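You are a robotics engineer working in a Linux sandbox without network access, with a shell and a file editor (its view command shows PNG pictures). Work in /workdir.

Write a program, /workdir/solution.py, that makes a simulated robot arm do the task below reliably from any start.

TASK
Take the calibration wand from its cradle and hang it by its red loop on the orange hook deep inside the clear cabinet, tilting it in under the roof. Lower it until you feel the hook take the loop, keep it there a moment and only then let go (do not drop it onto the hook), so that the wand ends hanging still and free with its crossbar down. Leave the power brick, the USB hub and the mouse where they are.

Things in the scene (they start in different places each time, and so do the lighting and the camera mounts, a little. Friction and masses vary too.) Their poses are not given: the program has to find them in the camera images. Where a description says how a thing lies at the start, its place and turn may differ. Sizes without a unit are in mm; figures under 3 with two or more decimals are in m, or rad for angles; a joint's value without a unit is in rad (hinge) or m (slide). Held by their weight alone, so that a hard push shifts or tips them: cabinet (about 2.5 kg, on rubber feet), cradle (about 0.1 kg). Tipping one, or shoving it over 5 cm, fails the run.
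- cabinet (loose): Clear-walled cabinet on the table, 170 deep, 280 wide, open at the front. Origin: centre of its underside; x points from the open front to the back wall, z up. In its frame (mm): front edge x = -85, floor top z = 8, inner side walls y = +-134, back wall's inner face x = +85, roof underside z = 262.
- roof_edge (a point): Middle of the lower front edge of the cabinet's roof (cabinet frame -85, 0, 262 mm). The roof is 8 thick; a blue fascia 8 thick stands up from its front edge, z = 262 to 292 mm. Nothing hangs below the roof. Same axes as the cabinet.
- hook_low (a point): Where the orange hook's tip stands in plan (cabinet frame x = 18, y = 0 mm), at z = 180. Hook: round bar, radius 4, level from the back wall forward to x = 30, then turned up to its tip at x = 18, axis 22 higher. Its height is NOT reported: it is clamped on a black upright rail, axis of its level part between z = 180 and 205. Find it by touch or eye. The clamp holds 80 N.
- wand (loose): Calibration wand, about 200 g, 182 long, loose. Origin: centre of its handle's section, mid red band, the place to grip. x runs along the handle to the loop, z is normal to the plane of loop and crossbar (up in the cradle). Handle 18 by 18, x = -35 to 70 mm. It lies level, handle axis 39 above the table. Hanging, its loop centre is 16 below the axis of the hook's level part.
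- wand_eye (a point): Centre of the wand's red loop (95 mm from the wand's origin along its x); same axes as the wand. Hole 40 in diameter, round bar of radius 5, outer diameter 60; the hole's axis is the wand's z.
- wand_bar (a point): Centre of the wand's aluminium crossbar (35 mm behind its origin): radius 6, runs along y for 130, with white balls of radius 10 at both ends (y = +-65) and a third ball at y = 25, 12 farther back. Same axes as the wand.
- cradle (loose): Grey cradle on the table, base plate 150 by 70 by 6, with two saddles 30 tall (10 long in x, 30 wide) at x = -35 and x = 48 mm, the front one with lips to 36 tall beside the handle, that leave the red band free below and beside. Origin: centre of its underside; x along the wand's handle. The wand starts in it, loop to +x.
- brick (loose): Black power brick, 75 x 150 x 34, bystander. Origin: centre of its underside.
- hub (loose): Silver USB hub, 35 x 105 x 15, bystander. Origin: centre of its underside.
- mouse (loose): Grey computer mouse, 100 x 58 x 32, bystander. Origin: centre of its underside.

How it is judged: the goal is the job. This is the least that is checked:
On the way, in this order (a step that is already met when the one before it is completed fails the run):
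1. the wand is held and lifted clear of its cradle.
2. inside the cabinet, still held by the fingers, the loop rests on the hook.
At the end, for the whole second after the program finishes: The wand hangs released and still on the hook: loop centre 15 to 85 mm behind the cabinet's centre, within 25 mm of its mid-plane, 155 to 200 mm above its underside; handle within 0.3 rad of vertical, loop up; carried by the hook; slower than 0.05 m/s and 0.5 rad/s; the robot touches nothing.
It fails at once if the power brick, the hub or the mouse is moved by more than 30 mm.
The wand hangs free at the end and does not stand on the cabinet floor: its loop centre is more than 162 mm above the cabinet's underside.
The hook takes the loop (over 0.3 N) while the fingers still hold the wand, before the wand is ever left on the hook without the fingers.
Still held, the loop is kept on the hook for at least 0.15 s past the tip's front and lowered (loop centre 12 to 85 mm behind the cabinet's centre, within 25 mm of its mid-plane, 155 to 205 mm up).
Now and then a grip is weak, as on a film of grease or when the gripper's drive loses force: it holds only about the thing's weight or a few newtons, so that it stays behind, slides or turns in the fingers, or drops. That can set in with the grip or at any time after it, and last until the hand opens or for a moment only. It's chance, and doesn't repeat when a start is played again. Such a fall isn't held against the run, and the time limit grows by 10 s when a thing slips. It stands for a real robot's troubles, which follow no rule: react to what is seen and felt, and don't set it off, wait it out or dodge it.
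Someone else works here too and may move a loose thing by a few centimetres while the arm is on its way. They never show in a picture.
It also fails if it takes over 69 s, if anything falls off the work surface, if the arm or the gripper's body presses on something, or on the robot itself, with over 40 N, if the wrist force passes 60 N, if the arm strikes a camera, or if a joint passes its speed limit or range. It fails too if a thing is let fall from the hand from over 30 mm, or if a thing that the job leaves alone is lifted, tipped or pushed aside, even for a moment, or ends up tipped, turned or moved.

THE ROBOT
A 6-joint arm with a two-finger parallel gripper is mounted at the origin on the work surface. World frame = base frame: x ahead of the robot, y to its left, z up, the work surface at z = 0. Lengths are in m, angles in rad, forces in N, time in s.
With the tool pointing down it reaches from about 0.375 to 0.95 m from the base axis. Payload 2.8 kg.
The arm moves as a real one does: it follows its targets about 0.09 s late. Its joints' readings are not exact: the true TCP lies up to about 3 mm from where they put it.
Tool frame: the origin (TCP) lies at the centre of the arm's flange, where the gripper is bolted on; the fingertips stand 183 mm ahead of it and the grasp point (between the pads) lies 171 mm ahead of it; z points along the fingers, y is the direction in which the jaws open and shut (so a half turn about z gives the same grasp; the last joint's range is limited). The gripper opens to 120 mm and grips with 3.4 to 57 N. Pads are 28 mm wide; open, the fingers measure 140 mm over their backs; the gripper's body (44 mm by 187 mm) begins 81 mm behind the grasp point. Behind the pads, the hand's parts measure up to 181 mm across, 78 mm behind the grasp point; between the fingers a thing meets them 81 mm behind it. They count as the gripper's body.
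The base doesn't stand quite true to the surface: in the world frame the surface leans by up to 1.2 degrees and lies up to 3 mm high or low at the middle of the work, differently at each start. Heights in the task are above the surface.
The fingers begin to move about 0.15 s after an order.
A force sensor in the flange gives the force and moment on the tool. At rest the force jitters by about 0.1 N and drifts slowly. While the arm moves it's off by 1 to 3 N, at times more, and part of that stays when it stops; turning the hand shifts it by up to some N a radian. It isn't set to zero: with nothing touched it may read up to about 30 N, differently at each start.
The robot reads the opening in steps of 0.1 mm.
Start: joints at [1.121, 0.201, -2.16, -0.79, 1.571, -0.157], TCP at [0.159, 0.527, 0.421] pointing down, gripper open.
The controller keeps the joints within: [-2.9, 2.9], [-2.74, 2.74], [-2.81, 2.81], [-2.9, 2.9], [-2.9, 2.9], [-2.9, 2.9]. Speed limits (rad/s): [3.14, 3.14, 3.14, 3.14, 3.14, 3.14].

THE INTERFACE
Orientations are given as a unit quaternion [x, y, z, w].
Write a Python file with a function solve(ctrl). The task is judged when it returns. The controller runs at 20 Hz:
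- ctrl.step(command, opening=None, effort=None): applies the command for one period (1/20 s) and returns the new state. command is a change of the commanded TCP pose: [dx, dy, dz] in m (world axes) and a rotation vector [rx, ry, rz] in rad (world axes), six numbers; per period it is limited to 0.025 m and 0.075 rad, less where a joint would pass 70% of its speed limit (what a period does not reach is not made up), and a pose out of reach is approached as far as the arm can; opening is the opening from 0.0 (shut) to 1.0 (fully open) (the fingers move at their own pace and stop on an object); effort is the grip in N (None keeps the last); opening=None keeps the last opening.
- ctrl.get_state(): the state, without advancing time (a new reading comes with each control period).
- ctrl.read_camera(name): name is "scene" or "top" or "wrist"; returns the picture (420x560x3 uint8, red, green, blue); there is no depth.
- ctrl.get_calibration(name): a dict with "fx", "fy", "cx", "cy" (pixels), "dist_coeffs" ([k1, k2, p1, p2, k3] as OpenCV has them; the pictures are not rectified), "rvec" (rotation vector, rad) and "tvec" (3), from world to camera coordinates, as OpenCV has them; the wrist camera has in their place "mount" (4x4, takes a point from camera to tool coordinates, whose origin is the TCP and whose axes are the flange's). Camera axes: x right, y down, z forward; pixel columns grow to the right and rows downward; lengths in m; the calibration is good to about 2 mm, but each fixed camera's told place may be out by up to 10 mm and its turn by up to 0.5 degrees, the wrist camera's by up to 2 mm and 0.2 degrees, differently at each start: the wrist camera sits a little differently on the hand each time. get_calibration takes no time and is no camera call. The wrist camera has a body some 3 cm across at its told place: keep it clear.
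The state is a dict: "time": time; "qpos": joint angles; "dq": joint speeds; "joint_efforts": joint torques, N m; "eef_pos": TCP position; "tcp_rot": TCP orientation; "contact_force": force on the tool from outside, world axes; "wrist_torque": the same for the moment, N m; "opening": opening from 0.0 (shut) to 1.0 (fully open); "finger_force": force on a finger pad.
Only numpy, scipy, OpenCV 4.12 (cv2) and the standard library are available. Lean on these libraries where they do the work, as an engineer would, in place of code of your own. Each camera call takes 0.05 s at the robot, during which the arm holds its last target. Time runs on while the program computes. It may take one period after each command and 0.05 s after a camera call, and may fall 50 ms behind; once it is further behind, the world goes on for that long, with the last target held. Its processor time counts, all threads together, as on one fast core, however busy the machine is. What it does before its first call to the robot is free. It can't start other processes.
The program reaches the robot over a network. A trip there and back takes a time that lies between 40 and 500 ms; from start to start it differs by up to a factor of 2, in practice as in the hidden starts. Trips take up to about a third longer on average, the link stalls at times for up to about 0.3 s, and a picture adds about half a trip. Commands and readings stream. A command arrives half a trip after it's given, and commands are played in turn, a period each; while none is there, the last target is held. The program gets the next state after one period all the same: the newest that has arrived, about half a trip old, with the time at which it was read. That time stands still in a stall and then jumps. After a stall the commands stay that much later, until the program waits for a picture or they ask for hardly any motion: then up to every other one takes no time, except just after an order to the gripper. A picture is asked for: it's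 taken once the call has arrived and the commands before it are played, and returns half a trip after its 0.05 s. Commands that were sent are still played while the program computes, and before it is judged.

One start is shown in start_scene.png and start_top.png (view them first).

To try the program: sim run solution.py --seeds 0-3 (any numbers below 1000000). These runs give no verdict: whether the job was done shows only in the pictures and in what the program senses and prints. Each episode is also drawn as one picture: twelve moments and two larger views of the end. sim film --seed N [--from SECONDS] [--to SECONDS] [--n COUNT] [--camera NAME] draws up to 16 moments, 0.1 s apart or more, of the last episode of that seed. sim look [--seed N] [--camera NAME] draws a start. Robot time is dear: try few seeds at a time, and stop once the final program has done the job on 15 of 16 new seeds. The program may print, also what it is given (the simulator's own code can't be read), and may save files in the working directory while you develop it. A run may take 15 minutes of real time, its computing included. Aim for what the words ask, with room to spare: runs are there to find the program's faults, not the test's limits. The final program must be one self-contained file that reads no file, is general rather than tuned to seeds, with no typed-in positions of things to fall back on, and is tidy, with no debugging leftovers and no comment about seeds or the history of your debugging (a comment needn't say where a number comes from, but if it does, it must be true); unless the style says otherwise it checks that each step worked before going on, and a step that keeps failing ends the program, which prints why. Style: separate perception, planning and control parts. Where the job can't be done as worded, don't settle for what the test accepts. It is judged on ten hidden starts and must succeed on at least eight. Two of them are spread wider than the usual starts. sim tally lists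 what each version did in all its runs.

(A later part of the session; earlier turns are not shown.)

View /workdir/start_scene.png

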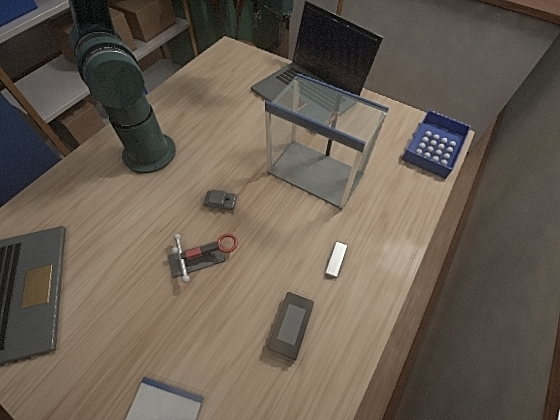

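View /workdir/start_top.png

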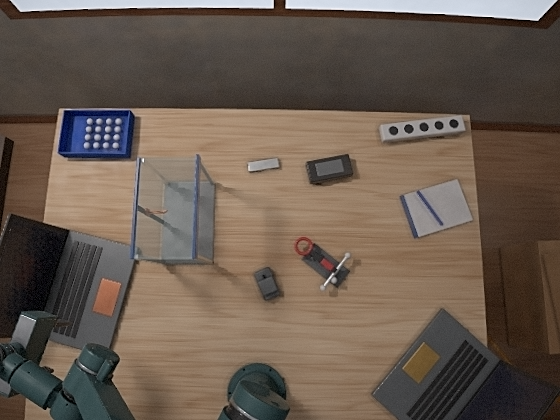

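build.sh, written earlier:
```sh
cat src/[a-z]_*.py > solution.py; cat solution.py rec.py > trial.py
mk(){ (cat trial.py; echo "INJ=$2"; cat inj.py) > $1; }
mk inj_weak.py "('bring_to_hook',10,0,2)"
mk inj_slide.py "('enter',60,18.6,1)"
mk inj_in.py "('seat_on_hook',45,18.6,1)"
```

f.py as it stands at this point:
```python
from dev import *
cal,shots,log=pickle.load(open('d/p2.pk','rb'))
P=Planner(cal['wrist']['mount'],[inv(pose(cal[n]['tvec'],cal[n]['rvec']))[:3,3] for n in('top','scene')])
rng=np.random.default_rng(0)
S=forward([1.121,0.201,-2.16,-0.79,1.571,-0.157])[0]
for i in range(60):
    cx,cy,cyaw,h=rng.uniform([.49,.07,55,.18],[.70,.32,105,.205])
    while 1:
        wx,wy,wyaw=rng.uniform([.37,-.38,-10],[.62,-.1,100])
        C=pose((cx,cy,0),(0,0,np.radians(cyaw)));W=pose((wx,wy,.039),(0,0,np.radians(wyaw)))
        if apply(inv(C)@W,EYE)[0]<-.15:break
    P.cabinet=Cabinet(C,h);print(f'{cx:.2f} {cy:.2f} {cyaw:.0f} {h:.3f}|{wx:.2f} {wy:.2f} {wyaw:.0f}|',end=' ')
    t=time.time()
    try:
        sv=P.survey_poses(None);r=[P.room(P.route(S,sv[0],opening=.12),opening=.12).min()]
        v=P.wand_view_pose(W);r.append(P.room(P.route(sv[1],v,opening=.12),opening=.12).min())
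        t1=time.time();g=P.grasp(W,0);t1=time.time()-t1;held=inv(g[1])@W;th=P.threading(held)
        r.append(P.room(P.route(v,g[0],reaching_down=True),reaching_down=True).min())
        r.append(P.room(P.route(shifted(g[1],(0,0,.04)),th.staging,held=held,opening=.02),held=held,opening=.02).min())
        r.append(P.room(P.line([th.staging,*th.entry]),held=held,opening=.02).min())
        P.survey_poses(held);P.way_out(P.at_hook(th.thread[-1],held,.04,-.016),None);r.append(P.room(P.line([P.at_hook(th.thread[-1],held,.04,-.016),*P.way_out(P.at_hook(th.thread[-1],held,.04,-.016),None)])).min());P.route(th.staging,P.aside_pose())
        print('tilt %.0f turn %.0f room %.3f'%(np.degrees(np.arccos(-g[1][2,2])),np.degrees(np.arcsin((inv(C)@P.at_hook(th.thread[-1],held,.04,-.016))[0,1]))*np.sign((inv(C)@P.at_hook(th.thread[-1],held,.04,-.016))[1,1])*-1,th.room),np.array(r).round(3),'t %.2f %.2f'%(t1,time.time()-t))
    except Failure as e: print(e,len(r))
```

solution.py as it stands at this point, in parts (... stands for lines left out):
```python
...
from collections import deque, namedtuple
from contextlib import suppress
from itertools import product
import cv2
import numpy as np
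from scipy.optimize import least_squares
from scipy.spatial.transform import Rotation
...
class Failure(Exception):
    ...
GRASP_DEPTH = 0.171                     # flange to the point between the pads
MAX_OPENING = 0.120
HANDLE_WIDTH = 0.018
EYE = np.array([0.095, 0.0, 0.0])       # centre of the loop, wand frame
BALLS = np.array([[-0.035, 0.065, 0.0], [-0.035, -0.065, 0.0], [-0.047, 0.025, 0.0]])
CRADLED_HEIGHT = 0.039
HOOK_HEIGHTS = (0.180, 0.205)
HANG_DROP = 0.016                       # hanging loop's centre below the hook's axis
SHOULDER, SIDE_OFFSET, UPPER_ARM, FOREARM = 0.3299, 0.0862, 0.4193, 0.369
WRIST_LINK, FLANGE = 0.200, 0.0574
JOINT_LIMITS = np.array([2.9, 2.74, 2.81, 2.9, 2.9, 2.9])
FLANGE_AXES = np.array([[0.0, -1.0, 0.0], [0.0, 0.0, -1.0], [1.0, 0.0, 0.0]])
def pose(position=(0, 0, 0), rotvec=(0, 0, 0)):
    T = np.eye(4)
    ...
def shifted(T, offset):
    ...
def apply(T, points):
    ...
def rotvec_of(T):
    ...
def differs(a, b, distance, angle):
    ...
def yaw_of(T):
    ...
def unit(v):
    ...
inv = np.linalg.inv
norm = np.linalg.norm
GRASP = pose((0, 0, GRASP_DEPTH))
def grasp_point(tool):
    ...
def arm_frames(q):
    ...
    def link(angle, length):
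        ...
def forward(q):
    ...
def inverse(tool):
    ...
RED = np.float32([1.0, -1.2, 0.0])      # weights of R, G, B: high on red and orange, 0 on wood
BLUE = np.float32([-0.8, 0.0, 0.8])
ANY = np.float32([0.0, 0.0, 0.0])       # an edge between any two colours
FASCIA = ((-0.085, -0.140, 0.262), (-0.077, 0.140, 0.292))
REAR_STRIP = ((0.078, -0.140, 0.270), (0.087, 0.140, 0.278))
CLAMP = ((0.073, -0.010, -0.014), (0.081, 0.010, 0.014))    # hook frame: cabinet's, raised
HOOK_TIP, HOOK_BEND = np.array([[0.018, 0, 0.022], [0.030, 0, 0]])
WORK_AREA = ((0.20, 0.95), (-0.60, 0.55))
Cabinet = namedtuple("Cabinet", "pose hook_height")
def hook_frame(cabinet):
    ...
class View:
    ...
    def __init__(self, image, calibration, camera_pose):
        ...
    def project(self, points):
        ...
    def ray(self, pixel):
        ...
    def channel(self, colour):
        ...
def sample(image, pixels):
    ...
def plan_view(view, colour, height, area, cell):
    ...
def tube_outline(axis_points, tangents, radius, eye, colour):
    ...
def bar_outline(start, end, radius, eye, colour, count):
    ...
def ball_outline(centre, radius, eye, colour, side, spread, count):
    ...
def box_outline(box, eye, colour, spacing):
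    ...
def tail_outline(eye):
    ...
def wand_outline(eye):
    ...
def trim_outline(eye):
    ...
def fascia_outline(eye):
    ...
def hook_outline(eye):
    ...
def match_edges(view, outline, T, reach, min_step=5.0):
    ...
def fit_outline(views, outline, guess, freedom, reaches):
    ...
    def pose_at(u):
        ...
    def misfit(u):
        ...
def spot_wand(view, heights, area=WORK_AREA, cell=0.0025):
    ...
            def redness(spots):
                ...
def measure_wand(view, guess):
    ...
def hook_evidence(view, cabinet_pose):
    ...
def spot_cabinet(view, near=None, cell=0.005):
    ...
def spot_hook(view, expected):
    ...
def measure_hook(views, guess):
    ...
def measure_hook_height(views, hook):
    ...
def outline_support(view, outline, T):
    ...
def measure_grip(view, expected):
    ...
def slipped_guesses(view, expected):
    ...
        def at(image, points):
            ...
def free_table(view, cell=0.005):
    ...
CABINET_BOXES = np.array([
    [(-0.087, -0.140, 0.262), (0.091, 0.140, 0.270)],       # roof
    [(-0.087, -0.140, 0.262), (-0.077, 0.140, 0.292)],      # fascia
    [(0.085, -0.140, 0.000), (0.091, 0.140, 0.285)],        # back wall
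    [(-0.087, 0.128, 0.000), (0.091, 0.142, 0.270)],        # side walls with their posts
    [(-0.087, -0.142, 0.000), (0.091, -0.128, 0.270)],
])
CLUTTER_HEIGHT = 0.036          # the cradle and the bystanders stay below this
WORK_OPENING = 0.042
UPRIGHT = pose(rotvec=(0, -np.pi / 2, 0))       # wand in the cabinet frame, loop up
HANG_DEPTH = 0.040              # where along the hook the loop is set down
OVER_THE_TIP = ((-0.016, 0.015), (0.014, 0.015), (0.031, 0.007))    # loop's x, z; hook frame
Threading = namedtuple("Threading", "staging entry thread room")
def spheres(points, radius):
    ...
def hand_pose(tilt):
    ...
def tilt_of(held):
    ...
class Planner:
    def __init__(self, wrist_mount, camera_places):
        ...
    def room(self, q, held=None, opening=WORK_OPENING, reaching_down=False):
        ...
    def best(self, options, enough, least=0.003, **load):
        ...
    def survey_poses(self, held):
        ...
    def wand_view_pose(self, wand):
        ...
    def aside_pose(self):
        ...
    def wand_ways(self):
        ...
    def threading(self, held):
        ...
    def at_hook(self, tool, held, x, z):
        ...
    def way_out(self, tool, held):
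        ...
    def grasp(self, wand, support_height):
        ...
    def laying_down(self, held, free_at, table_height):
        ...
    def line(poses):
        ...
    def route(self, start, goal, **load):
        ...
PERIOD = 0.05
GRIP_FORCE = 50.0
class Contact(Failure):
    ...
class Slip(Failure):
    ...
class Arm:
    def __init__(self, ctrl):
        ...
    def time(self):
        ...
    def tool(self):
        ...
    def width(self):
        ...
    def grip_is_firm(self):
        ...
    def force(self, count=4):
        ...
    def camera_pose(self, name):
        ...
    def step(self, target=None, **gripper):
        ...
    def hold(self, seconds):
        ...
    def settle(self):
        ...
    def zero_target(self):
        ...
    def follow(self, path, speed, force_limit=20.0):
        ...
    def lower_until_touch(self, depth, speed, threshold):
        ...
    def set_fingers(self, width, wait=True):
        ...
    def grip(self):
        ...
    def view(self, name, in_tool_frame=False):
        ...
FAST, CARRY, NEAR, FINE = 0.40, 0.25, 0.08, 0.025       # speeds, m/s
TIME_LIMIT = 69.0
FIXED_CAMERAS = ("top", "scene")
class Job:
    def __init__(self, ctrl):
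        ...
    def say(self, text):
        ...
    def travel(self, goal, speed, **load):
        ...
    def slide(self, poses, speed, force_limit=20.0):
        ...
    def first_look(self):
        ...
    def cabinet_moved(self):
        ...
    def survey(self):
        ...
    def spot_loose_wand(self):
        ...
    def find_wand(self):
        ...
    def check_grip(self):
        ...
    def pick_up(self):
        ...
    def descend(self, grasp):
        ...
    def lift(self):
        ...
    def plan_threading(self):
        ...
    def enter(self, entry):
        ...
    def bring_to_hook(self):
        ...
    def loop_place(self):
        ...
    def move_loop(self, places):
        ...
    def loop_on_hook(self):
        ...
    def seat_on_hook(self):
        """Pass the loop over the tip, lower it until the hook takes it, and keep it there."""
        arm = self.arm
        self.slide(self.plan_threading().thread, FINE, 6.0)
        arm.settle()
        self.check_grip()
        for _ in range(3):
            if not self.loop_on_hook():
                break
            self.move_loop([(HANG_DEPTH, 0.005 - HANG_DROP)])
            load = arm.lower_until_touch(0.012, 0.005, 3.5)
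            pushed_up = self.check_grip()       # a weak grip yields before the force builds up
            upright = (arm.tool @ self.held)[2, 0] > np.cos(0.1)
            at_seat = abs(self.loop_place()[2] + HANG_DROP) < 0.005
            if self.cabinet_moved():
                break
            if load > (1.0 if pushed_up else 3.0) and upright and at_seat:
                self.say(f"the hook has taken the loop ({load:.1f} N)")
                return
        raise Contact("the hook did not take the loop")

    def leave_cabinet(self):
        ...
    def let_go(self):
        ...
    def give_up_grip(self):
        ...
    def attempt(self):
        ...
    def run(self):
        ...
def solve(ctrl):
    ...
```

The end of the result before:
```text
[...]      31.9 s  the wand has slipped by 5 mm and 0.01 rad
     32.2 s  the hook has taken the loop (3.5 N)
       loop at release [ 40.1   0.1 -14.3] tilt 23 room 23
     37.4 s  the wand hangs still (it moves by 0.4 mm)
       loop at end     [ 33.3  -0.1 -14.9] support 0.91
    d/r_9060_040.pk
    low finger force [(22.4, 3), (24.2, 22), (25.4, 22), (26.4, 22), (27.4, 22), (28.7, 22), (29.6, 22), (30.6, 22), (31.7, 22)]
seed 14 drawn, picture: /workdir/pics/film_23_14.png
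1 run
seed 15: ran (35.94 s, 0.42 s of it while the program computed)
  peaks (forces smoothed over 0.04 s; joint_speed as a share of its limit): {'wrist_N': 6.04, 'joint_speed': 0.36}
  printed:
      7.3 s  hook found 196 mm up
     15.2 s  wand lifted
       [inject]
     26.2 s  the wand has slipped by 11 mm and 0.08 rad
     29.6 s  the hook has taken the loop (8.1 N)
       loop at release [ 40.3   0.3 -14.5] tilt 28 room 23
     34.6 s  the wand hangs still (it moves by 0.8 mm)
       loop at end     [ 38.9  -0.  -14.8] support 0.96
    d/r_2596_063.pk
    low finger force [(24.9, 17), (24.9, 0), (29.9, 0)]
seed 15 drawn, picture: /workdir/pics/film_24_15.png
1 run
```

```bash
cd /workdir; python3 - <<'E'
s=open('src/e_task.py').read()
s=s.replace("(HANG_DEPTH, 0.005 - HANG_DROP)","(HANG_DEPTH, 0.007 - HANG_DROP)").replace("lower_until_touch(0.012, 0.005, 3.5)","lower_until_touch(0.013, 0.005, 3.5)").replace("at_seat = abs(self.loop_place()[2] + HANG_DROP) < 0.005","at_seat = -0.004 < self.loop_place()[2] + HANG_DROP < 0.007")
open('src/e_task.py','w').write(s)
E
sed -i 's/rng.uniform(\[.49,.07,55,.18\],\[.70,.32,105,.205\])/rng.uniform([.46,.04,50,.18],[.74,.35,110,.205])/; s/rng.uniform(\[.37,-.38,-10\],\[.62,-.1,100\])/rng.uniform([.34,-.42,-22],[.66,-.08,112])/; s/range(60)/range(300)/; s/;P.route(th.staging,P.aside_pose())/;s2=P.survey_poses(held);P.route(th.staging,s2[0],held=held,opening=.02);P.route(*s2,held=held,opening=.02);P.route(th.staging,P.aside_pose())/' f.py; OMP_NUM_THREADS=1 python3 f.py > f.out; grep -v tilt f.out; grep tilt f.out | awk '{for(i=1;i<=NF;i++) if($i=="room" && $(i+1)<0.007) print}'; sh build.sh; cat solution.py
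```

```text
0.69 0.04 101 0.181|0.57 -0.36 94| no pose with room for the arm 6
0.46 0.15 55 0.196|0.43 -0.18 104| no pose with room for the arm 6
0.50 0.31 54 0.190|0.48 -0.25 109| no pose with room for the arm 6
0.69 0.19 109 0.185|0.65 -0.15 42| no pose with room for the arm 6
0.52 0.20 51 0.184|0.41 -0.23 -20| no pose with room for the arm 6
0.48 0.21 60 0.200|0.35 -0.29 41| no pose with room for the arm 6
0.73 0.18 107 0.181|0.36 -0.41 67| no pose with room for the arm 6
0.52 0.33 62 0.194|0.53 -0.13 41| no pose with room for the arm 6
0.69 0.20 107 0.198|0.63 -0.10 86| no pose with room for the arm 6
0.49 0.30 65 0.186|0.59 -0.16 91| no pose with room for the arm 6
0.52 0.23 51 0.183|0.39 -0.30 -20| no pose with room for the arm 6
0.49 0.28 51 0.186|0.62 -0.30 103| no pose with room for the arm 6
0.69 0.08 102 0.193|0.58 -0.33 7| no pose with room for the arm 6
0.49 0.22 56 0.184|0.60 -0.34 -14| no pose with room for the arm 6
0.46 0.28 50 0.195|0.53 -0.38 57| no pose with room for the arm 6
0.53 0.34 55 0.184|0.52 -0.16 92| no pose with room for the arm 6
0.46 0.05 109 0.186|0.35 -0.21 52| no pose with room for the arm 5
0.71 0.12 110 0.181|0.38 -0.26 74| no pose with room for the arm 6
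0.72 0.30 108 0.191|0.47 -0.22 71| no pose with room for the arm 6
0.73 0.32 107 0.185|0.61 -0.13 105| no pose with room for the arm 6
0.52 0.31 51 0.185|0.65 -0.22 -4| no pose with room for the arm 6
0.72 0.10 104 0.184|0.43 -0.09 -16| no pose with room for the arm 6
0.68 0.14 107 0.205|0.53 -0.11 26| no pose with room for the arm 6
0.54 0.30 64 0.183|0.59 -0.34 1| no free way for the arm 6
0.48 0.22 50 0.198|0.46 -0.33 105| no pose with room for the arm 6
0.47 0.23 51 0.190|0.44 -0.39 83| no pose with room for the arm 6
0.52 0.26 61 0.184|0.54 -0.20 -8| no pose with room for the arm 6
0.48 0.28 63 0.188|0.35 -0.09 53| no pose with room for the arm 6
0.72 0.17 105 0.182|0.65 -0.39 78| no pose with room for the arm 6
0.47 0.30 58 0.183|0.55 -0.35 83| no pose with room for the arm 6
0.66 0.06 106 0.190|0.54 -0.36 48| no pose with room for the arm 6
0.50 0.17 105 0.181|0.60 -0.28 89| tilt 24 turn 8 room 0.006 [0.043 0.043 0.099 0.03  0.009 0.006] t 0.06 0.18
0.51 0.19 110 0.180|0.46 -0.31 32| tilt 24 turn 8 room 0.006 [0.043 0.043 0.115 0.03  0.008 0.006] t 0.06 0.18
0.67 0.14 101 0.180|0.54 -0.32 62| tilt 32 turn -0 room -0.011 [ 0.043  0.043  0.103  0.025  0.008 -0.011] t 0.06 0.14
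0.46 0.25 109 0.182|0.39 -0.15 63| tilt 26 turn -4 room 0.005 [0.043 0.043 0.09  0.03  0.01  0.005] t 0.06 0.19
0.46 0.06 51 0.194|0.59 -0.40 21| tilt 32 turn 11 room 0.006 [0.032 0.032 0.103 0.025 0.015 0.006] t 0.06 0.26
0.62 0.06 109 0.183|0.50 -0.41 32| tilt 22 turn 4 room 0.006 [0.038 0.038 0.117 0.03  0.011 0.006] t 0.06 0.14
0.48 0.09 89 0.185|0.46 -0.42 100| tilt 26 turn -4 room 0.005 [0.043 0.043 0.114 0.03  0.013 0.005] t 0.06 0.19
0.53 0.07 105 0.180|0.45 -0.37 41| tilt 24 turn 8 room 0.006 [0.043 0.043 0.099 0.03  0.008 0.006] t 0.06 0.15
"""Hang the calibration wand by its loop on the hook inside the cabinet.

Parts: geometry and kinematics, perception, planning, control, and the task itself.
Poses are 4x4 matrices; lengths are in m, angles in rad.
"""
from collections import deque, namedtuple
from contextlib import suppress
from itertools import product

import cv2
import numpy as np
from scipy.optimize import least_squares
from scipy.spatial.transform import Rotation

cv2.setNumThreads(1)


class Failure(Exception):
    """A step of the job did not work."""


# ======================================================================================
# Geometry and kinematics
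# ======================================================================================

GRASP_DEPTH = 0.171                     # flange to the point between the pads
MAX_OPENING = 0.120
HANDLE_WIDTH = 0.018
EYE = np.array([0.095, 0.0, 0.0])       # centre of the loop, wand frame
BALLS = np.array([[-0.035, 0.065, 0.0], [-0.035, -0.065, 0.0], [-0.047, 0.025, 0.0]])
CRADLED_HEIGHT = 0.039
HOOK_HEIGHTS = (0.180, 0.205)
HANG_DROP = 0.016                       # hanging loop's centre below the hook's axis

SHOULDER, SIDE_OFFSET, UPPER_ARM, FOREARM = 0.3299, 0.0862, 0.4193, 0.369
WRIST_LINK, FLANGE = 0.200, 0.0574
JOINT_LIMITS = np.array([2.9, 2.74, 2.81, 2.9, 2.9, 2.9])
FLANGE_AXES = np.array([[0.0, -1.0, 0.0], [0.0, 0.0, -1.0], [1.0, 0.0, 0.0]])


def pose(position=(0, 0, 0), rotvec=(0, 0, 0)):
    T = np.eye(4)
    T[:3, :3] = cv2.Rodrigues(np.asarray(rotvec, float))[0]
    T[:3, 3] = position
    return T


def shifted(T, offset):
    """T moved by an offset in the parent frame."""
    return pose(offset) @ T


def apply(T, points):
    return np.asarray(points) @ T[:3, :3].T + T[:3, 3]


def rotvec_of(T):
    return Rotation.from_matrix(T[:3, :3]).as_rotvec()


def differs(a, b, distance, angle):
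    change = inv(a) @ b
    return norm(change[:3, 3]) > distance or norm(rotvec_of(change)) > angle


def yaw_of(T):
    return np.arctan2(T[1, 0], T[0, 0])


def unit(v):
    return v / np.linalg.norm(v, axis=-1, keepdims=True)


inv = np.linalg.inv
norm = np.linalg.norm
GRASP = pose((0, 0, GRASP_DEPTH))


def grasp_point(tool):
    return tool[:3, 3] + GRASP_DEPTH * tool[:3, 2]


def arm_frames(q):
    """For joint rows q: elbow, forearm end, both wrist centres, and the tool pose."""
    q = np.atleast_2d(q)
    zero = np.zeros(len(q))
    out = np.c_[np.cos(q[:, 0]), np.sin(q[:, 0]), zero]
    side = np.c_[-np.sin(q[:, 0]), np.cos(q[:, 0]), zero]

    def link(angle, length):
        return length * (np.sin(angle)[:, None] * out + np.c_[zero, zero, np.cos(angle)])

    pitch = q[:, 1] - q[:, 2] + q[:, 3]
    elbow = link(q[:, 1], UPPER_ARM) + (0, 0, SHOULDER)
    forearm_end = elbow + link(q[:, 1] - q[:, 2], FOREARM)
    wrist1 = forearm_end + SIDE_OFFSET * side
    wrist2 = wrist1 + link(pitch, WRIST_LINK)
    turn = (Rotation.from_euler("ZYZ", np.c_[q[:, 0], pitch, q[:, 4]])
            * Rotation.from_euler("Y", -q[:, 5:]))
    tool = np.tile(np.eye(4), (len(q), 1, 1))
    tool[:, :3, :3] = turn.as_matrix() @ FLANGE_AXES
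    tool[:, :3, 3] = wrist2 + FLANGE * tool[:, :3, 2]
    return elbow, forearm_end, wrist1, wrist2, tool


def forward(q):
    return arm_frames(q)[-1]


def inverse(tool):
    """Joint rows for tool poses, on the branch the arm starts in; NaN where out of reach."""
    tool = np.asarray(tool).reshape(-1, 4, 4)
    wrist = tool[:, :3, 3] - FLANGE * tool[:, :3, 2]
    with np.errstate(invalid="ignore"):
        radius = np.hypot(wrist[:, 0], wrist[:, 1])
        q1 = np.arctan2(wrist[:, 1], wrist[:, 0]) - np.arcsin(SIDE_OFFSET / radius)
        z = Rotation.from_euler("Z", -q1[:, None]).apply(tool[:, :3, 2].copy())
        q5 = np.arccos(-z[:, 1])
        pitch = np.arctan2(-z[:, 2], z[:, 0])
        x = Rotation.from_euler("ZYZ", np.c_[q1, pitch, q5]).apply(tool[:, :3, 0].copy(),
                                                                   inverse=True)
        q6 = np.arctan2(-x[:, 0], x[:, 2])
        r = np.sqrt(radius ** 2 - SIDE_OFFSET ** 2) - WRIST_LINK * np.sin(pitch)
        h = wrist[:, 2] - SHOULDER - WRIST_LINK * np.cos(pitch)
        bend = np.arccos((r * r + h * h - UPPER_ARM ** 2 - FOREARM ** 2)
                         / (2 * UPPER_ARM * FOREARM))
    q2 = np.arctan2(r, h) - np.arctan2(FOREARM * np.sin(bend), UPPER_ARM + FOREARM * np.cos(bend))
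    return np.c_[q1, q2, -bend, pitch - q2 - bend, q5, q6]


# ======================================================================================
# Perception: a coarse template search in plan view, then a fit of model outlines to edges
# ======================================================================================

RED = np.float32([1.0, -1.2, 0.0])      # weights of R, G, B: high on red and orange, 0 on wood
BLUE = np.float32([-0.8, 0.0, 0.8])
ANY = np.float32([0.0, 0.0, 0.0])       # an edge between any two colours

FASCIA = ((-0.085, -0.140, 0.262), (-0.077, 0.140, 0.292))
REAR_STRIP = ((0.078, -0.140, 0.270), (0.087, 0.140, 0.278))
CLAMP = ((0.073, -0.010, -0.014), (0.081, 0.010, 0.014))    # hook frame: cabinet's, raised
HOOK_TIP, HOOK_BEND = np.array([[0.018, 0, 0.022], [0.030, 0, 0]])
WORK_AREA = ((0.20, 0.95), (-0.60, 0.55))

Cabinet = namedtuple("Cabinet", "pose hook_height")


def hook_frame(cabinet):
    return cabinet.pose @ pose((0, 0, cabinet.hook_height))


class View:
    """A picture together with the camera that took it."""

    def __init__(self, image, calibration, camera_pose):
        self.image = image.astype(np.float32)
        self.calibration = calibration
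        self.pose = camera_pose
        self.eye = camera_pose[:3, 3]
        self.focal = np.array([calibration["fx"], calibration["fy"]])
        self.centre = np.array([calibration["cx"], calibration["cy"]])

    def project(self, points):
        p = (points - self.eye) @ self.pose[:3, :3]
        xy = np.clip(p[..., :2] / np.maximum(p[..., 2:], 1e-3), -1.2, 1.2)
        r2 = (xy * xy).sum(-1, keepdims=True)
        k1, k2, _, _, k3 = self.calibration["dist_coeffs"]
        return xy * (1 + r2 * (k1 + r2 * (k2 + r2 * k3))) * self.focal + self.centre

    def ray(self, pixel):
        xy = cv2.undistortPoints(((pixel - self.centre) / self.focal).reshape(1, 1, 2), np.eye(3),
                                 np.asarray(self.calibration["dist_coeffs"], float))
        return unit(self.pose[:3, :3] @ np.r_[xy.ravel(), 1.0])

    def channel(self, colour):
        return cv2.transform(self.image, colour[None])


def sample(image, pixels):
    """The image at a 2-D array of subpixel positions."""
    return cv2.remap(image, pixels.astype(np.float32), None, cv2.INTER_LINEAR,
                     borderMode=cv2.BORDER_REPLICATE)


def plan_view(view, colour, height, area, cell):
    """One colour channel mapped onto a level plane, and each cell's place in the world."""
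    x, y = np.meshgrid(np.arange(*area[0], cell), np.arange(*area[1], cell), indexing="ij")
    places = np.dstack([x, y, np.full_like(x, height)])
    return sample(view.channel(colour), view.project(places)), places


# An outline is a list of parts: (points, outward normals, colour), in the thing's frame.

def tube_outline(axis_points, tangents, radius, eye, colour):
    normals = unit(np.cross(tangents, axis_points - eye))
    normals = np.vstack([normals, -normals])
    return np.vstack([axis_points, axis_points]) + radius * normals, normals, colour


def bar_outline(start, end, radius, eye, colour, count):
    return tube_outline(np.linspace(start, end, count), np.subtract(end, start), radius, eye, colour)


def ball_outline(centre, radius, eye, colour, side, spread, count):
    """A ball's rim, as far as `spread` rad either way from the direction `side`."""
    sight = unit(centre - eye)
    across = unit(np.cross(sight, side))
    angles = np.linspace(-spread, spread, count)
    normals = np.outer(np.cos(angles), np.cross(across, sight)) + np.outer(np.sin(angles), across)
    return centre + radius * normals, normals, colour


def box_outline(box, eye, colour, spacing):
    box = np.array(box)
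    facing = np.array([eye < box[0], eye > box[1]])
    points, normals = [], []
    for axis, i, j in product(range(3), (0, 1), (0, 1)):
        u, v = (axis + 1) % 3, (axis + 2) % 3
        if facing[i, u] == facing[j, v]:
            continue
        count = max(3, int((box[1, axis] - box[0, axis]) / spacing))
        edge = np.empty((count, 3))
        edge[:, axis] = np.linspace(*box[:, axis], count + 2)[1:-1]
        edge[:, u], edge[:, v] = box[i, u], box[j, v]
        normal = unit(np.cross(np.eye(3)[axis], edge - eye))
        points.append(edge)
        normals.append(normal * np.sign(normal[0] @ (edge[0] - box.mean(0))))
    return np.vstack(points), np.vstack(normals), colour


def tail_outline(eye):
    """The wand without its loop: what the wrist camera sees of it in the hand."""
    ends = np.array(list(product((-0.020, 0.020), np.linspace(-0.007, 0.007, 10), (0.0093,))))
    sides = np.array(list(product(np.linspace(-0.018, 0.018, 8), (-0.0092, 0.0092), (0.009,))))
    return [(ends, np.sign(ends) * (1, 0, 0), RED),
            (sides, np.sign(sides) * (0, 1, 0), RED),
            bar_outline((-0.035, 0.038, 0), (-0.035, 0.053, 0), 0.006, eye, ANY, 4),
            bar_outline((-0.035, -0.038, 0), (-0.035, -0.053, 0), 0.006, eye, ANY, 4),
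            ball_outline(BALLS[0], 0.010, eye, ANY, (0, 1, 0), 2.2, 24),
            ball_outline(BALLS[1], 0.010, eye, ANY, (0, -1, 0), 2.2, 24)]


def wand_outline(eye):
    angles = np.linspace(-2.6, 2.6, 36)
    radial = np.c_[np.cos(angles), np.sin(angles), 0 * angles]
    loop = tube_outline(EYE + 0.0247 * radial, np.cross(radial, (0, 0, 1)), 0.005, eye, RED)
    return tail_outline(eye) + [loop]


def trim_outline(eye):
    return [box_outline(FASCIA, eye, BLUE, 0.008), box_outline(REAR_STRIP, eye, BLUE, 0.008)]


def fascia_outline(eye):
    return [box_outline(FASCIA, eye, BLUE, 0.008)]


def hook_outline(eye):
    return [bar_outline(HOOK_TIP, HOOK_BEND, 0.004, eye, RED, 10),
            ball_outline(HOOK_TIP, 0.004, eye, RED, (0, 0, 1), 1.3, 7),
            ball_outline(HOOK_BEND, 0.004, eye, RED, (0, 0, -1), 1.3, 7),
            box_outline(CLAMP, eye, RED, 0.003)]


def match_edges(view, outline, T, reach, min_step=5.0):
    """Find the strongest edge within `reach` pixels across each outline point.

    Returns the points that found one, the normals and the edges' pixels, and how many
    outline points lie in the picture.
    """
    parts = outline(apply(inv(T), view.eye))
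    points = np.vstack([part[0] for part in parts])
    outward = np.vstack([part[1] for part in parts])
    colours = np.vstack([np.tile(part[2], (len(part[0]), 1)) for part in parts])
    pixels = view.project(apply(T, points))
    normals = unit(view.project(apply(T, points + 1e-4 * outward)) - pixels)
    offsets = np.arange(-reach - 1.5, reach + 1.51, 0.5)
    profiles = sample(view.image, pixels[:, None] + offsets[:, None] * normals[:, None])
    steps = profiles[:, :-4] - profiles[:, 4:]
    tinted = steps + 3 * (steps - steps.mean(2, keepdims=True))     # shading changes no tint
    strength = np.where(colours.any(1)[:, None], np.einsum("nsc,nc->ns", steps, colours),
                        0.4 * norm(tinted, axis=2))
    peak = strength[:, 1:-1].argmax(1) + 1
    before, at, after = (strength[np.arange(len(peak)), peak + k] for k in (-1, 0, 1))
    shift = offsets[peak + 2] + 0.25 * (before - after) / np.minimum(before - 2 * at + after, -1e-6)
    visible = ((pixels > 2) & (pixels < np.array(view.image.shape[1::-1]) - 3)).all(1)
    found = visible & (at > min_step) & (at >= before) & (at >= after)
    edges = pixels + shift[:, None] * normals
    return points[found], normals[found], edges[found], visible.sum()


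def fit_outline(views, outline, guess, freedom, reaches):
    """Refine a pose. `freedom`: expected error of x, y, z and the three turns; 0 keeps one fixed.

    Returns the pose and the share of the outline that lies on edges.
< truncated lines 335-946 >
...=====================================================================

FAST, CARRY, NEAR, FINE = 0.40, 0.25, 0.08, 0.025       # speeds, m/s
TIME_LIMIT = 69.0
FIXED_CAMERAS = ("top", "scene")


class Job:
    def __init__(self, ctrl):
        self.arm = Arm(ctrl)
        self.planner = Planner(self.arm.calibration["wrist"]["mount"],
                               [self.arm.camera_pose(name)[:3, 3] for name in FIXED_CAMERAS])
        self.sightings = {}         # the cabinet as each fixed camera last saw it
        self.surveyed = False       # whether the wrist camera has measured the hook
        self.wand = None            # last known pose of the wand lying free
        self.held = None            # its pose in the tool frame while it is gripped
        self.inside = False         # whether the hand is on its way in or in the cabinet
        self.table_height = None
        self.overview = None

    def say(self, text):
        print(f"{self.arm.time:5.1f} s  {text}")

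    def travel(self, goal, speed, **load):
        self.arm.follow(self.planner.route(self.arm.target, goal, held=self.held, **load), speed)
        self.arm.settle()

    def slide(self, poses, speed, force_limit=20.0):
        self.arm.follow(self.planner.line([self.arm.target, *poses]), speed, force_limit)

    # ---- finding things ----

    def first_look(self):
        views = {name: self.arm.view(name) for name in FIXED_CAMERAS}
        found = (spot_cabinet(view) for view in views.values())
        cabinet = next((T for T in found if T is not None), None)
        if cabinet is None:
            raise Failure("the cabinet is not to be seen")
        self.planner.cabinet = Cabinet(cabinet, np.mean(HOOK_HEIGHTS))
        for name, view in views.items():
            seen = spot_cabinet(view, cabinet)
            if seen is not None:
                self.sightings[name] = seen
        self.overview = views["top"]
        self.wand = spot_wand(self.overview, [CRADLED_HEIGHT])
        self.arm.zero_target()

    def cabinet_moved(self):
        """Whether the fixed cameras see the cabinet elsewhere; if so, the estimate follows it."""
        seen = {}
        for name, before in self.sightings.items():
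            now = spot_cabinet(self.arm.view(name), before)
            if now is not None:
                if not differs(before, now, 0.008, 0.035):
                    return False
                seen[name] = now
        if not seen:
            return False
        self.say("the cabinet has moved")
        name = next(iter(seen))
        move = seen[name] @ inv(self.sightings[name])
        self.sightings = {name: seen.get(name, move @ T) for name, T in self.sightings.items()}
        self.planner.cabinet = self.planner.cabinet._replace(pose=move @ self.planner.cabinet.pose)
        return True

    def survey(self):
        """Measure where the hook is with the wrist camera."""
        planner = self.planner
        opening = MAX_OPENING if self.held is None else HANDLE_WIDTH
        for _ in range(3):
            first, second = planner.survey_poses(self.held)
            self.travel(first, FAST if self.held is None else CARRY, opening=opening)
            self.cabinet_moved()
            views = [self.arm.view("wrist")]
            self.travel(second, CARRY, opening=opening)
            views.append(self.arm.view("wrist"))
            if self.cabinet_moved():
                continue
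            hook = measure_hook(views, hook_frame(planner.cabinet))
            if hook is not None:
                height = planner.cabinet.hook_height if self.surveyed else measure_hook_height(views, hook)
                planner.cabinet = Cabinet(shifted(hook, (0, 0, -height)), height)
                self.surveyed = True
                self.say(f"hook found {1000 * height:.0f} mm up")
                return
            if self.surveyed:
                self.say("the hook is hidden; going by the fixed cameras")
                return
        raise Failure("the hook could not be measured")

    def spot_loose_wand(self):
        for name in FIXED_CAMERAS:
            wand = spot_wand(self.arm.view(name), [0.010, CRADLED_HEIGHT])
            if wand is not None:
                return wand
        return None

    def find_wand(self):
        """Measure the lying wand from close by."""
        for attempt in range(4):
            if attempt == 2:
                self.travel(self.planner.aside_pose(), FAST)
            if self.wand is None:
                self.wand = self.spot_loose_wand()
            if self.wand is not None:
                self.arm.set_fingers(MAX_OPENING, wait=False)
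                self.travel(self.planner.wand_view_pose(self.wand), FAST, opening=MAX_OPENING)
                self.wand = measure_wand(self.arm.view("wrist"), self.wand)
            if self.wand is not None:
                return
        raise Failure("the wand is not to be seen")

    def check_grip(self):
        """Look at the wand in the hand; True if it has shifted since the last look."""
        seen = measure_grip(self.arm.view("wrist", in_tool_frame=True), self.held)
        if seen is None or self.arm.width < HANDLE_WIDTH / 2:
            raise Slip("the wand is not where the fingers should have it")
        if seen is self.held:
            return False
        change = inv(self.held) @ seen
        self.say(f"the wand has slipped by {1000 * norm(change[:3, 3]):.0f} mm"
                 f" and {norm(rotvec_of(change)):.2f} rad")
        self.held = seen
        return True

    # ---- the steps of the job ----

    def pick_up(self):
        """Grip the wand by its band and lift it clear; False if it has to be found again."""
        arm = self.arm
        self.find_wand()
        if self.table_height is None:
            self.table_height = self.wand[2, 3] - CRADLED_HEIGHT
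        underside = self.wand[2, 3] - HANDLE_WIDTH / 2
        above, grasp = self.planner.grasp(self.wand, min(underside, self.table_height + 0.010))
        arm.set_fingers(WORK_OPENING, wait=False)
        self.travel(above, CARRY, reaching_down=True)
        for _ in range(3):
            wand, support = fit_outline([arm.view("wrist")], tail_outline, self.wand,
                                        (0.005, 0.005, 0.002, 0.01, 0, 0.02), (9, 5, 3, 2))
            if support < 0.5 or differs(wand, self.wand, 0.005, 0.05):
                self.say("the wand has moved")
                return False
            self.wand = wand
            with suppress(Contact):
                self.descend(grasp)
                if arm.grip() and self.lift():
                    self.say("wand lifted")
                    return True
            self.say("the grip did not hold; gripping again")
            self.held = None
            arm.set_fingers(WORK_OPENING)
            self.slide([above], NEAR)
            arm.settle()
        return False

    def descend(self, grasp):
        """Lower the open fingers around the handle, feeling for the table if it is close."""
        if grasp_point(grasp)[2] > self.table_height + 0.036:
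            self.slide([grasp], NEAR / 2, 8.0)
        else:
            self.slide([shifted(grasp, (0, 0, 0.006))], NEAR / 2, 8.0)
            if self.arm.lower_until_touch(0.007, 0.006, 3.0) > 2.0:
                self.slide([shifted(self.arm.tool, (0, 0, 0.002))], FINE, 40.0)
        self.arm.settle()

    def lift(self):
        """Lift the gripped wand a little; if it does not come along firmly, put it back."""
        arm = self.arm
        if not arm.grip_is_firm:
            return False
        start = arm.target
        lying = inv(arm.tool) @ self.wand
        self.held = inv(hand_pose(tilt_of(lying)))
        self.held[:3, 3] = lying[0, 3], 0, lying[2, 3]
        with suppress(Slip):
            self.slide([shifted(start, (0, 0, 0.020))], NEAR)
            arm.settle()
            if tilt_of(self.held) < 0.2:        # only fetching it: its exact place does not matter
                return True
            view = arm.view("wrist", in_tool_frame=True)
            seen, support = fit_outline([view], tail_outline, self.held,
                                        (0.003, 0.003, 0.002, 0.01, 0, 0.01), (9, 5, 3, 2))
            if (arm.grip_is_firm and support > 0.45 and not differs(self.held, seen, 0.007, 0.15)
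                    and measure_grip(view, seen) is seen):
                self.held = seen
                return True
            self.slide([shifted(start, (0, 0, 0.002))], FINE, 8.0)
        return False

    def plan_threading(self):
        way = self.planner.threading(self.held)
        if way.room < 0.004:
            raise Slip("there is no room to hang the wand as it sits in the hand")
        return way

    def enter(self, entry):
        """Go in by stages; False as soon as the cabinet is seen to have moved."""
        for poses, speed in ((entry[:-1], NEAR), (entry[-1:], NEAR / 2)):
            if self.cabinet_moved():
                return False
            self.inside = True
            self.slide(poses, speed, 8.0)
        self.arm.settle()
        return not self.cabinet_moved()

    def bring_to_hook(self):
        """Tilt the wand in under the roof and stop with its loop just before the hook's tip."""
        for _ in range(4):
            self.travel(self.plan_threading().staging, CARRY, opening=HANDLE_WIDTH)
            if self.check_grip():
                continue
            if self.enter(self.plan_threading().entry):
                break
            self.leave_cabinet()
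            self.survey()
        else:
            raise Slip("the wand does not stay put in the hand")
        for _ in range(3):
            if not self.check_grip():
                return
            self.slide(self.plan_threading().entry[-1:], FINE, 8.0)
            self.arm.settle()
        raise Slip("the wand does not stay put in the hand")

    def loop_place(self):
        """The held loop's centre in the hook's frame."""
        return apply(inv(hook_frame(self.planner.cabinet)) @ self.arm.tool @ self.held, EYE)

    def move_loop(self, places):
        self.slide([self.planner.at_hook(self.arm.target, self.held, x, z) for x, z in places], FINE, 8.0)

    def loop_on_hook(self):
        x, _, z = self.loop_place()
        return x > HOOK_TIP[0] - 0.010 and z > -HANG_DROP - 0.007

    def seat_on_hook(self):
        """Pass the loop over the tip, lower it until the hook takes it, and keep it there."""
        arm = self.arm
        self.slide(self.plan_threading().thread, FINE, 6.0)
        arm.settle()
        self.check_grip()
        for _ in range(3):
            if not self.loop_on_hook():
                break
            self.move_loop([(HANG_DEPTH, 0.007 - HANG_DROP)])
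            load = arm.lower_until_touch(0.013, 0.005, 3.5)
            pushed_up = self.check_grip()       # a weak grip yields before the force builds up
            upright = (arm.tool @ self.held)[2, 0] > np.cos(0.1)
            at_seat = -0.004 < self.loop_place()[2] + HANG_DROP < 0.007
            if self.cabinet_moved():
                break
            if load > (1.0 if pushed_up else 3.0) and upright and at_seat:
                self.say(f"the hook has taken the loop ({load:.1f} N)")
                return
        raise Contact("the hook did not take the loop")

    def leave_cabinet(self):
        """Back out, first taking the loop back over the hook's tip if it is held on the hook."""
        if not self.inside:
            return
        if self.arm.gripping and self.loop_on_hook():
            depth = self.loop_place()[0]
            self.move_loop([(x, z) for x, z in ((HANG_DEPTH, -0.003), *OVER_THE_TIP[::-1])
                            if x < depth + 0.005])
        self.slide(self.planner.way_out(self.arm.target, self.held), NEAR, 12.0)
        self.inside = False

    def let_go(self):
        """Open the fingers, draw back and watch the wand until it hangs still."""
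        arm = self.arm
        hanging = arm.tool @ self.held
        self.held = None
        arm.set_fingers(WORK_OPENING)
        self.leave_cabinet()
        arm.set_fingers(MAX_OPENING)
        arm.settle()
        deadline = arm.time + np.clip(TIME_LIMIT - 2 - arm.time, 1, 15)
        places = deque(maxlen=6)
        while arm.time < deadline:
            wand, support = fit_outline([arm.view("wrist")], tail_outline, hanging,
                                        (0.005, 0.01, 0.01, 0.05, 0, 0.02), (12, 6, 3, 2))
            if support < 0.4 or abs(wand[2, 3] - hanging[2, 3]) > 0.007:
                places.clear()
                continue
            places.append(apply(wand, BALLS[:2].mean(0)))
            swing = norm(np.ptp(places, axis=0))
            if len(places) == places.maxlen and swing < 0.005:
                self.say(f"the wand hangs still (it moves by {1000 * swing:.1f} mm)")
                return
        raise Failure("the wand was not seen hanging still on the hook")

    def give_up_grip(self):
        """After a slip: lay the wand on the table if it is still in the hand, and stand clear."""
        arm = self.arm
        self.wand = None
        if arm.width > HANDLE_WIDTH / 2:
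            with suppress(Slip):
                self.leave_cabinet()
                above, low, down = self.planner.laying_down(self.held, free_table(self.overview),
                                                            self.table_height)
                self.travel(above, CARRY, opening=HANDLE_WIDTH)
                with suppress(Contact):
                    self.slide([low], NEAR, 8.0)
                arm.lower_until_touch(arm.target[2, 3] - down[2, 3], 0.008, 3.0)
                self.wand = down @ self.held
        self.held = None
        arm.set_fingers(WORK_OPENING)
        self.leave_cabinet()
        if grasp_point(arm.target)[2] < 0.08:
            self.slide([shifted(arm.target, (0, 0, 0.045))], NEAR)

    def attempt(self):
        """One try at getting the loop onto the hook, from wherever the wand now is."""
        try:
            if self.held is None and not self.pick_up():
                return False
            self.bring_to_hook()
            self.seat_on_hook()
            return True
        except Contact as contact:
            self.say(f"{contact}; measuring anew")
            if self.held is not None:
                self.check_grip()
            self.leave_cabinet()
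            self.survey()
            return False

    def run(self):
        self.first_look()
        self.survey()
        for _ in range(6):
            try:
                if self.attempt():
                    break
            except Slip as slip:
                self.say(f"{slip}; taking it anew")
                self.give_up_grip()
        else:
            raise Failure("too many attempts have gone wrong")
        self.let_go()


def solve(ctrl):
    job = Job(ctrl)
    try:
        job.run()
    except Failure as failure:
        job.say(f"stopped: {failure}")
```

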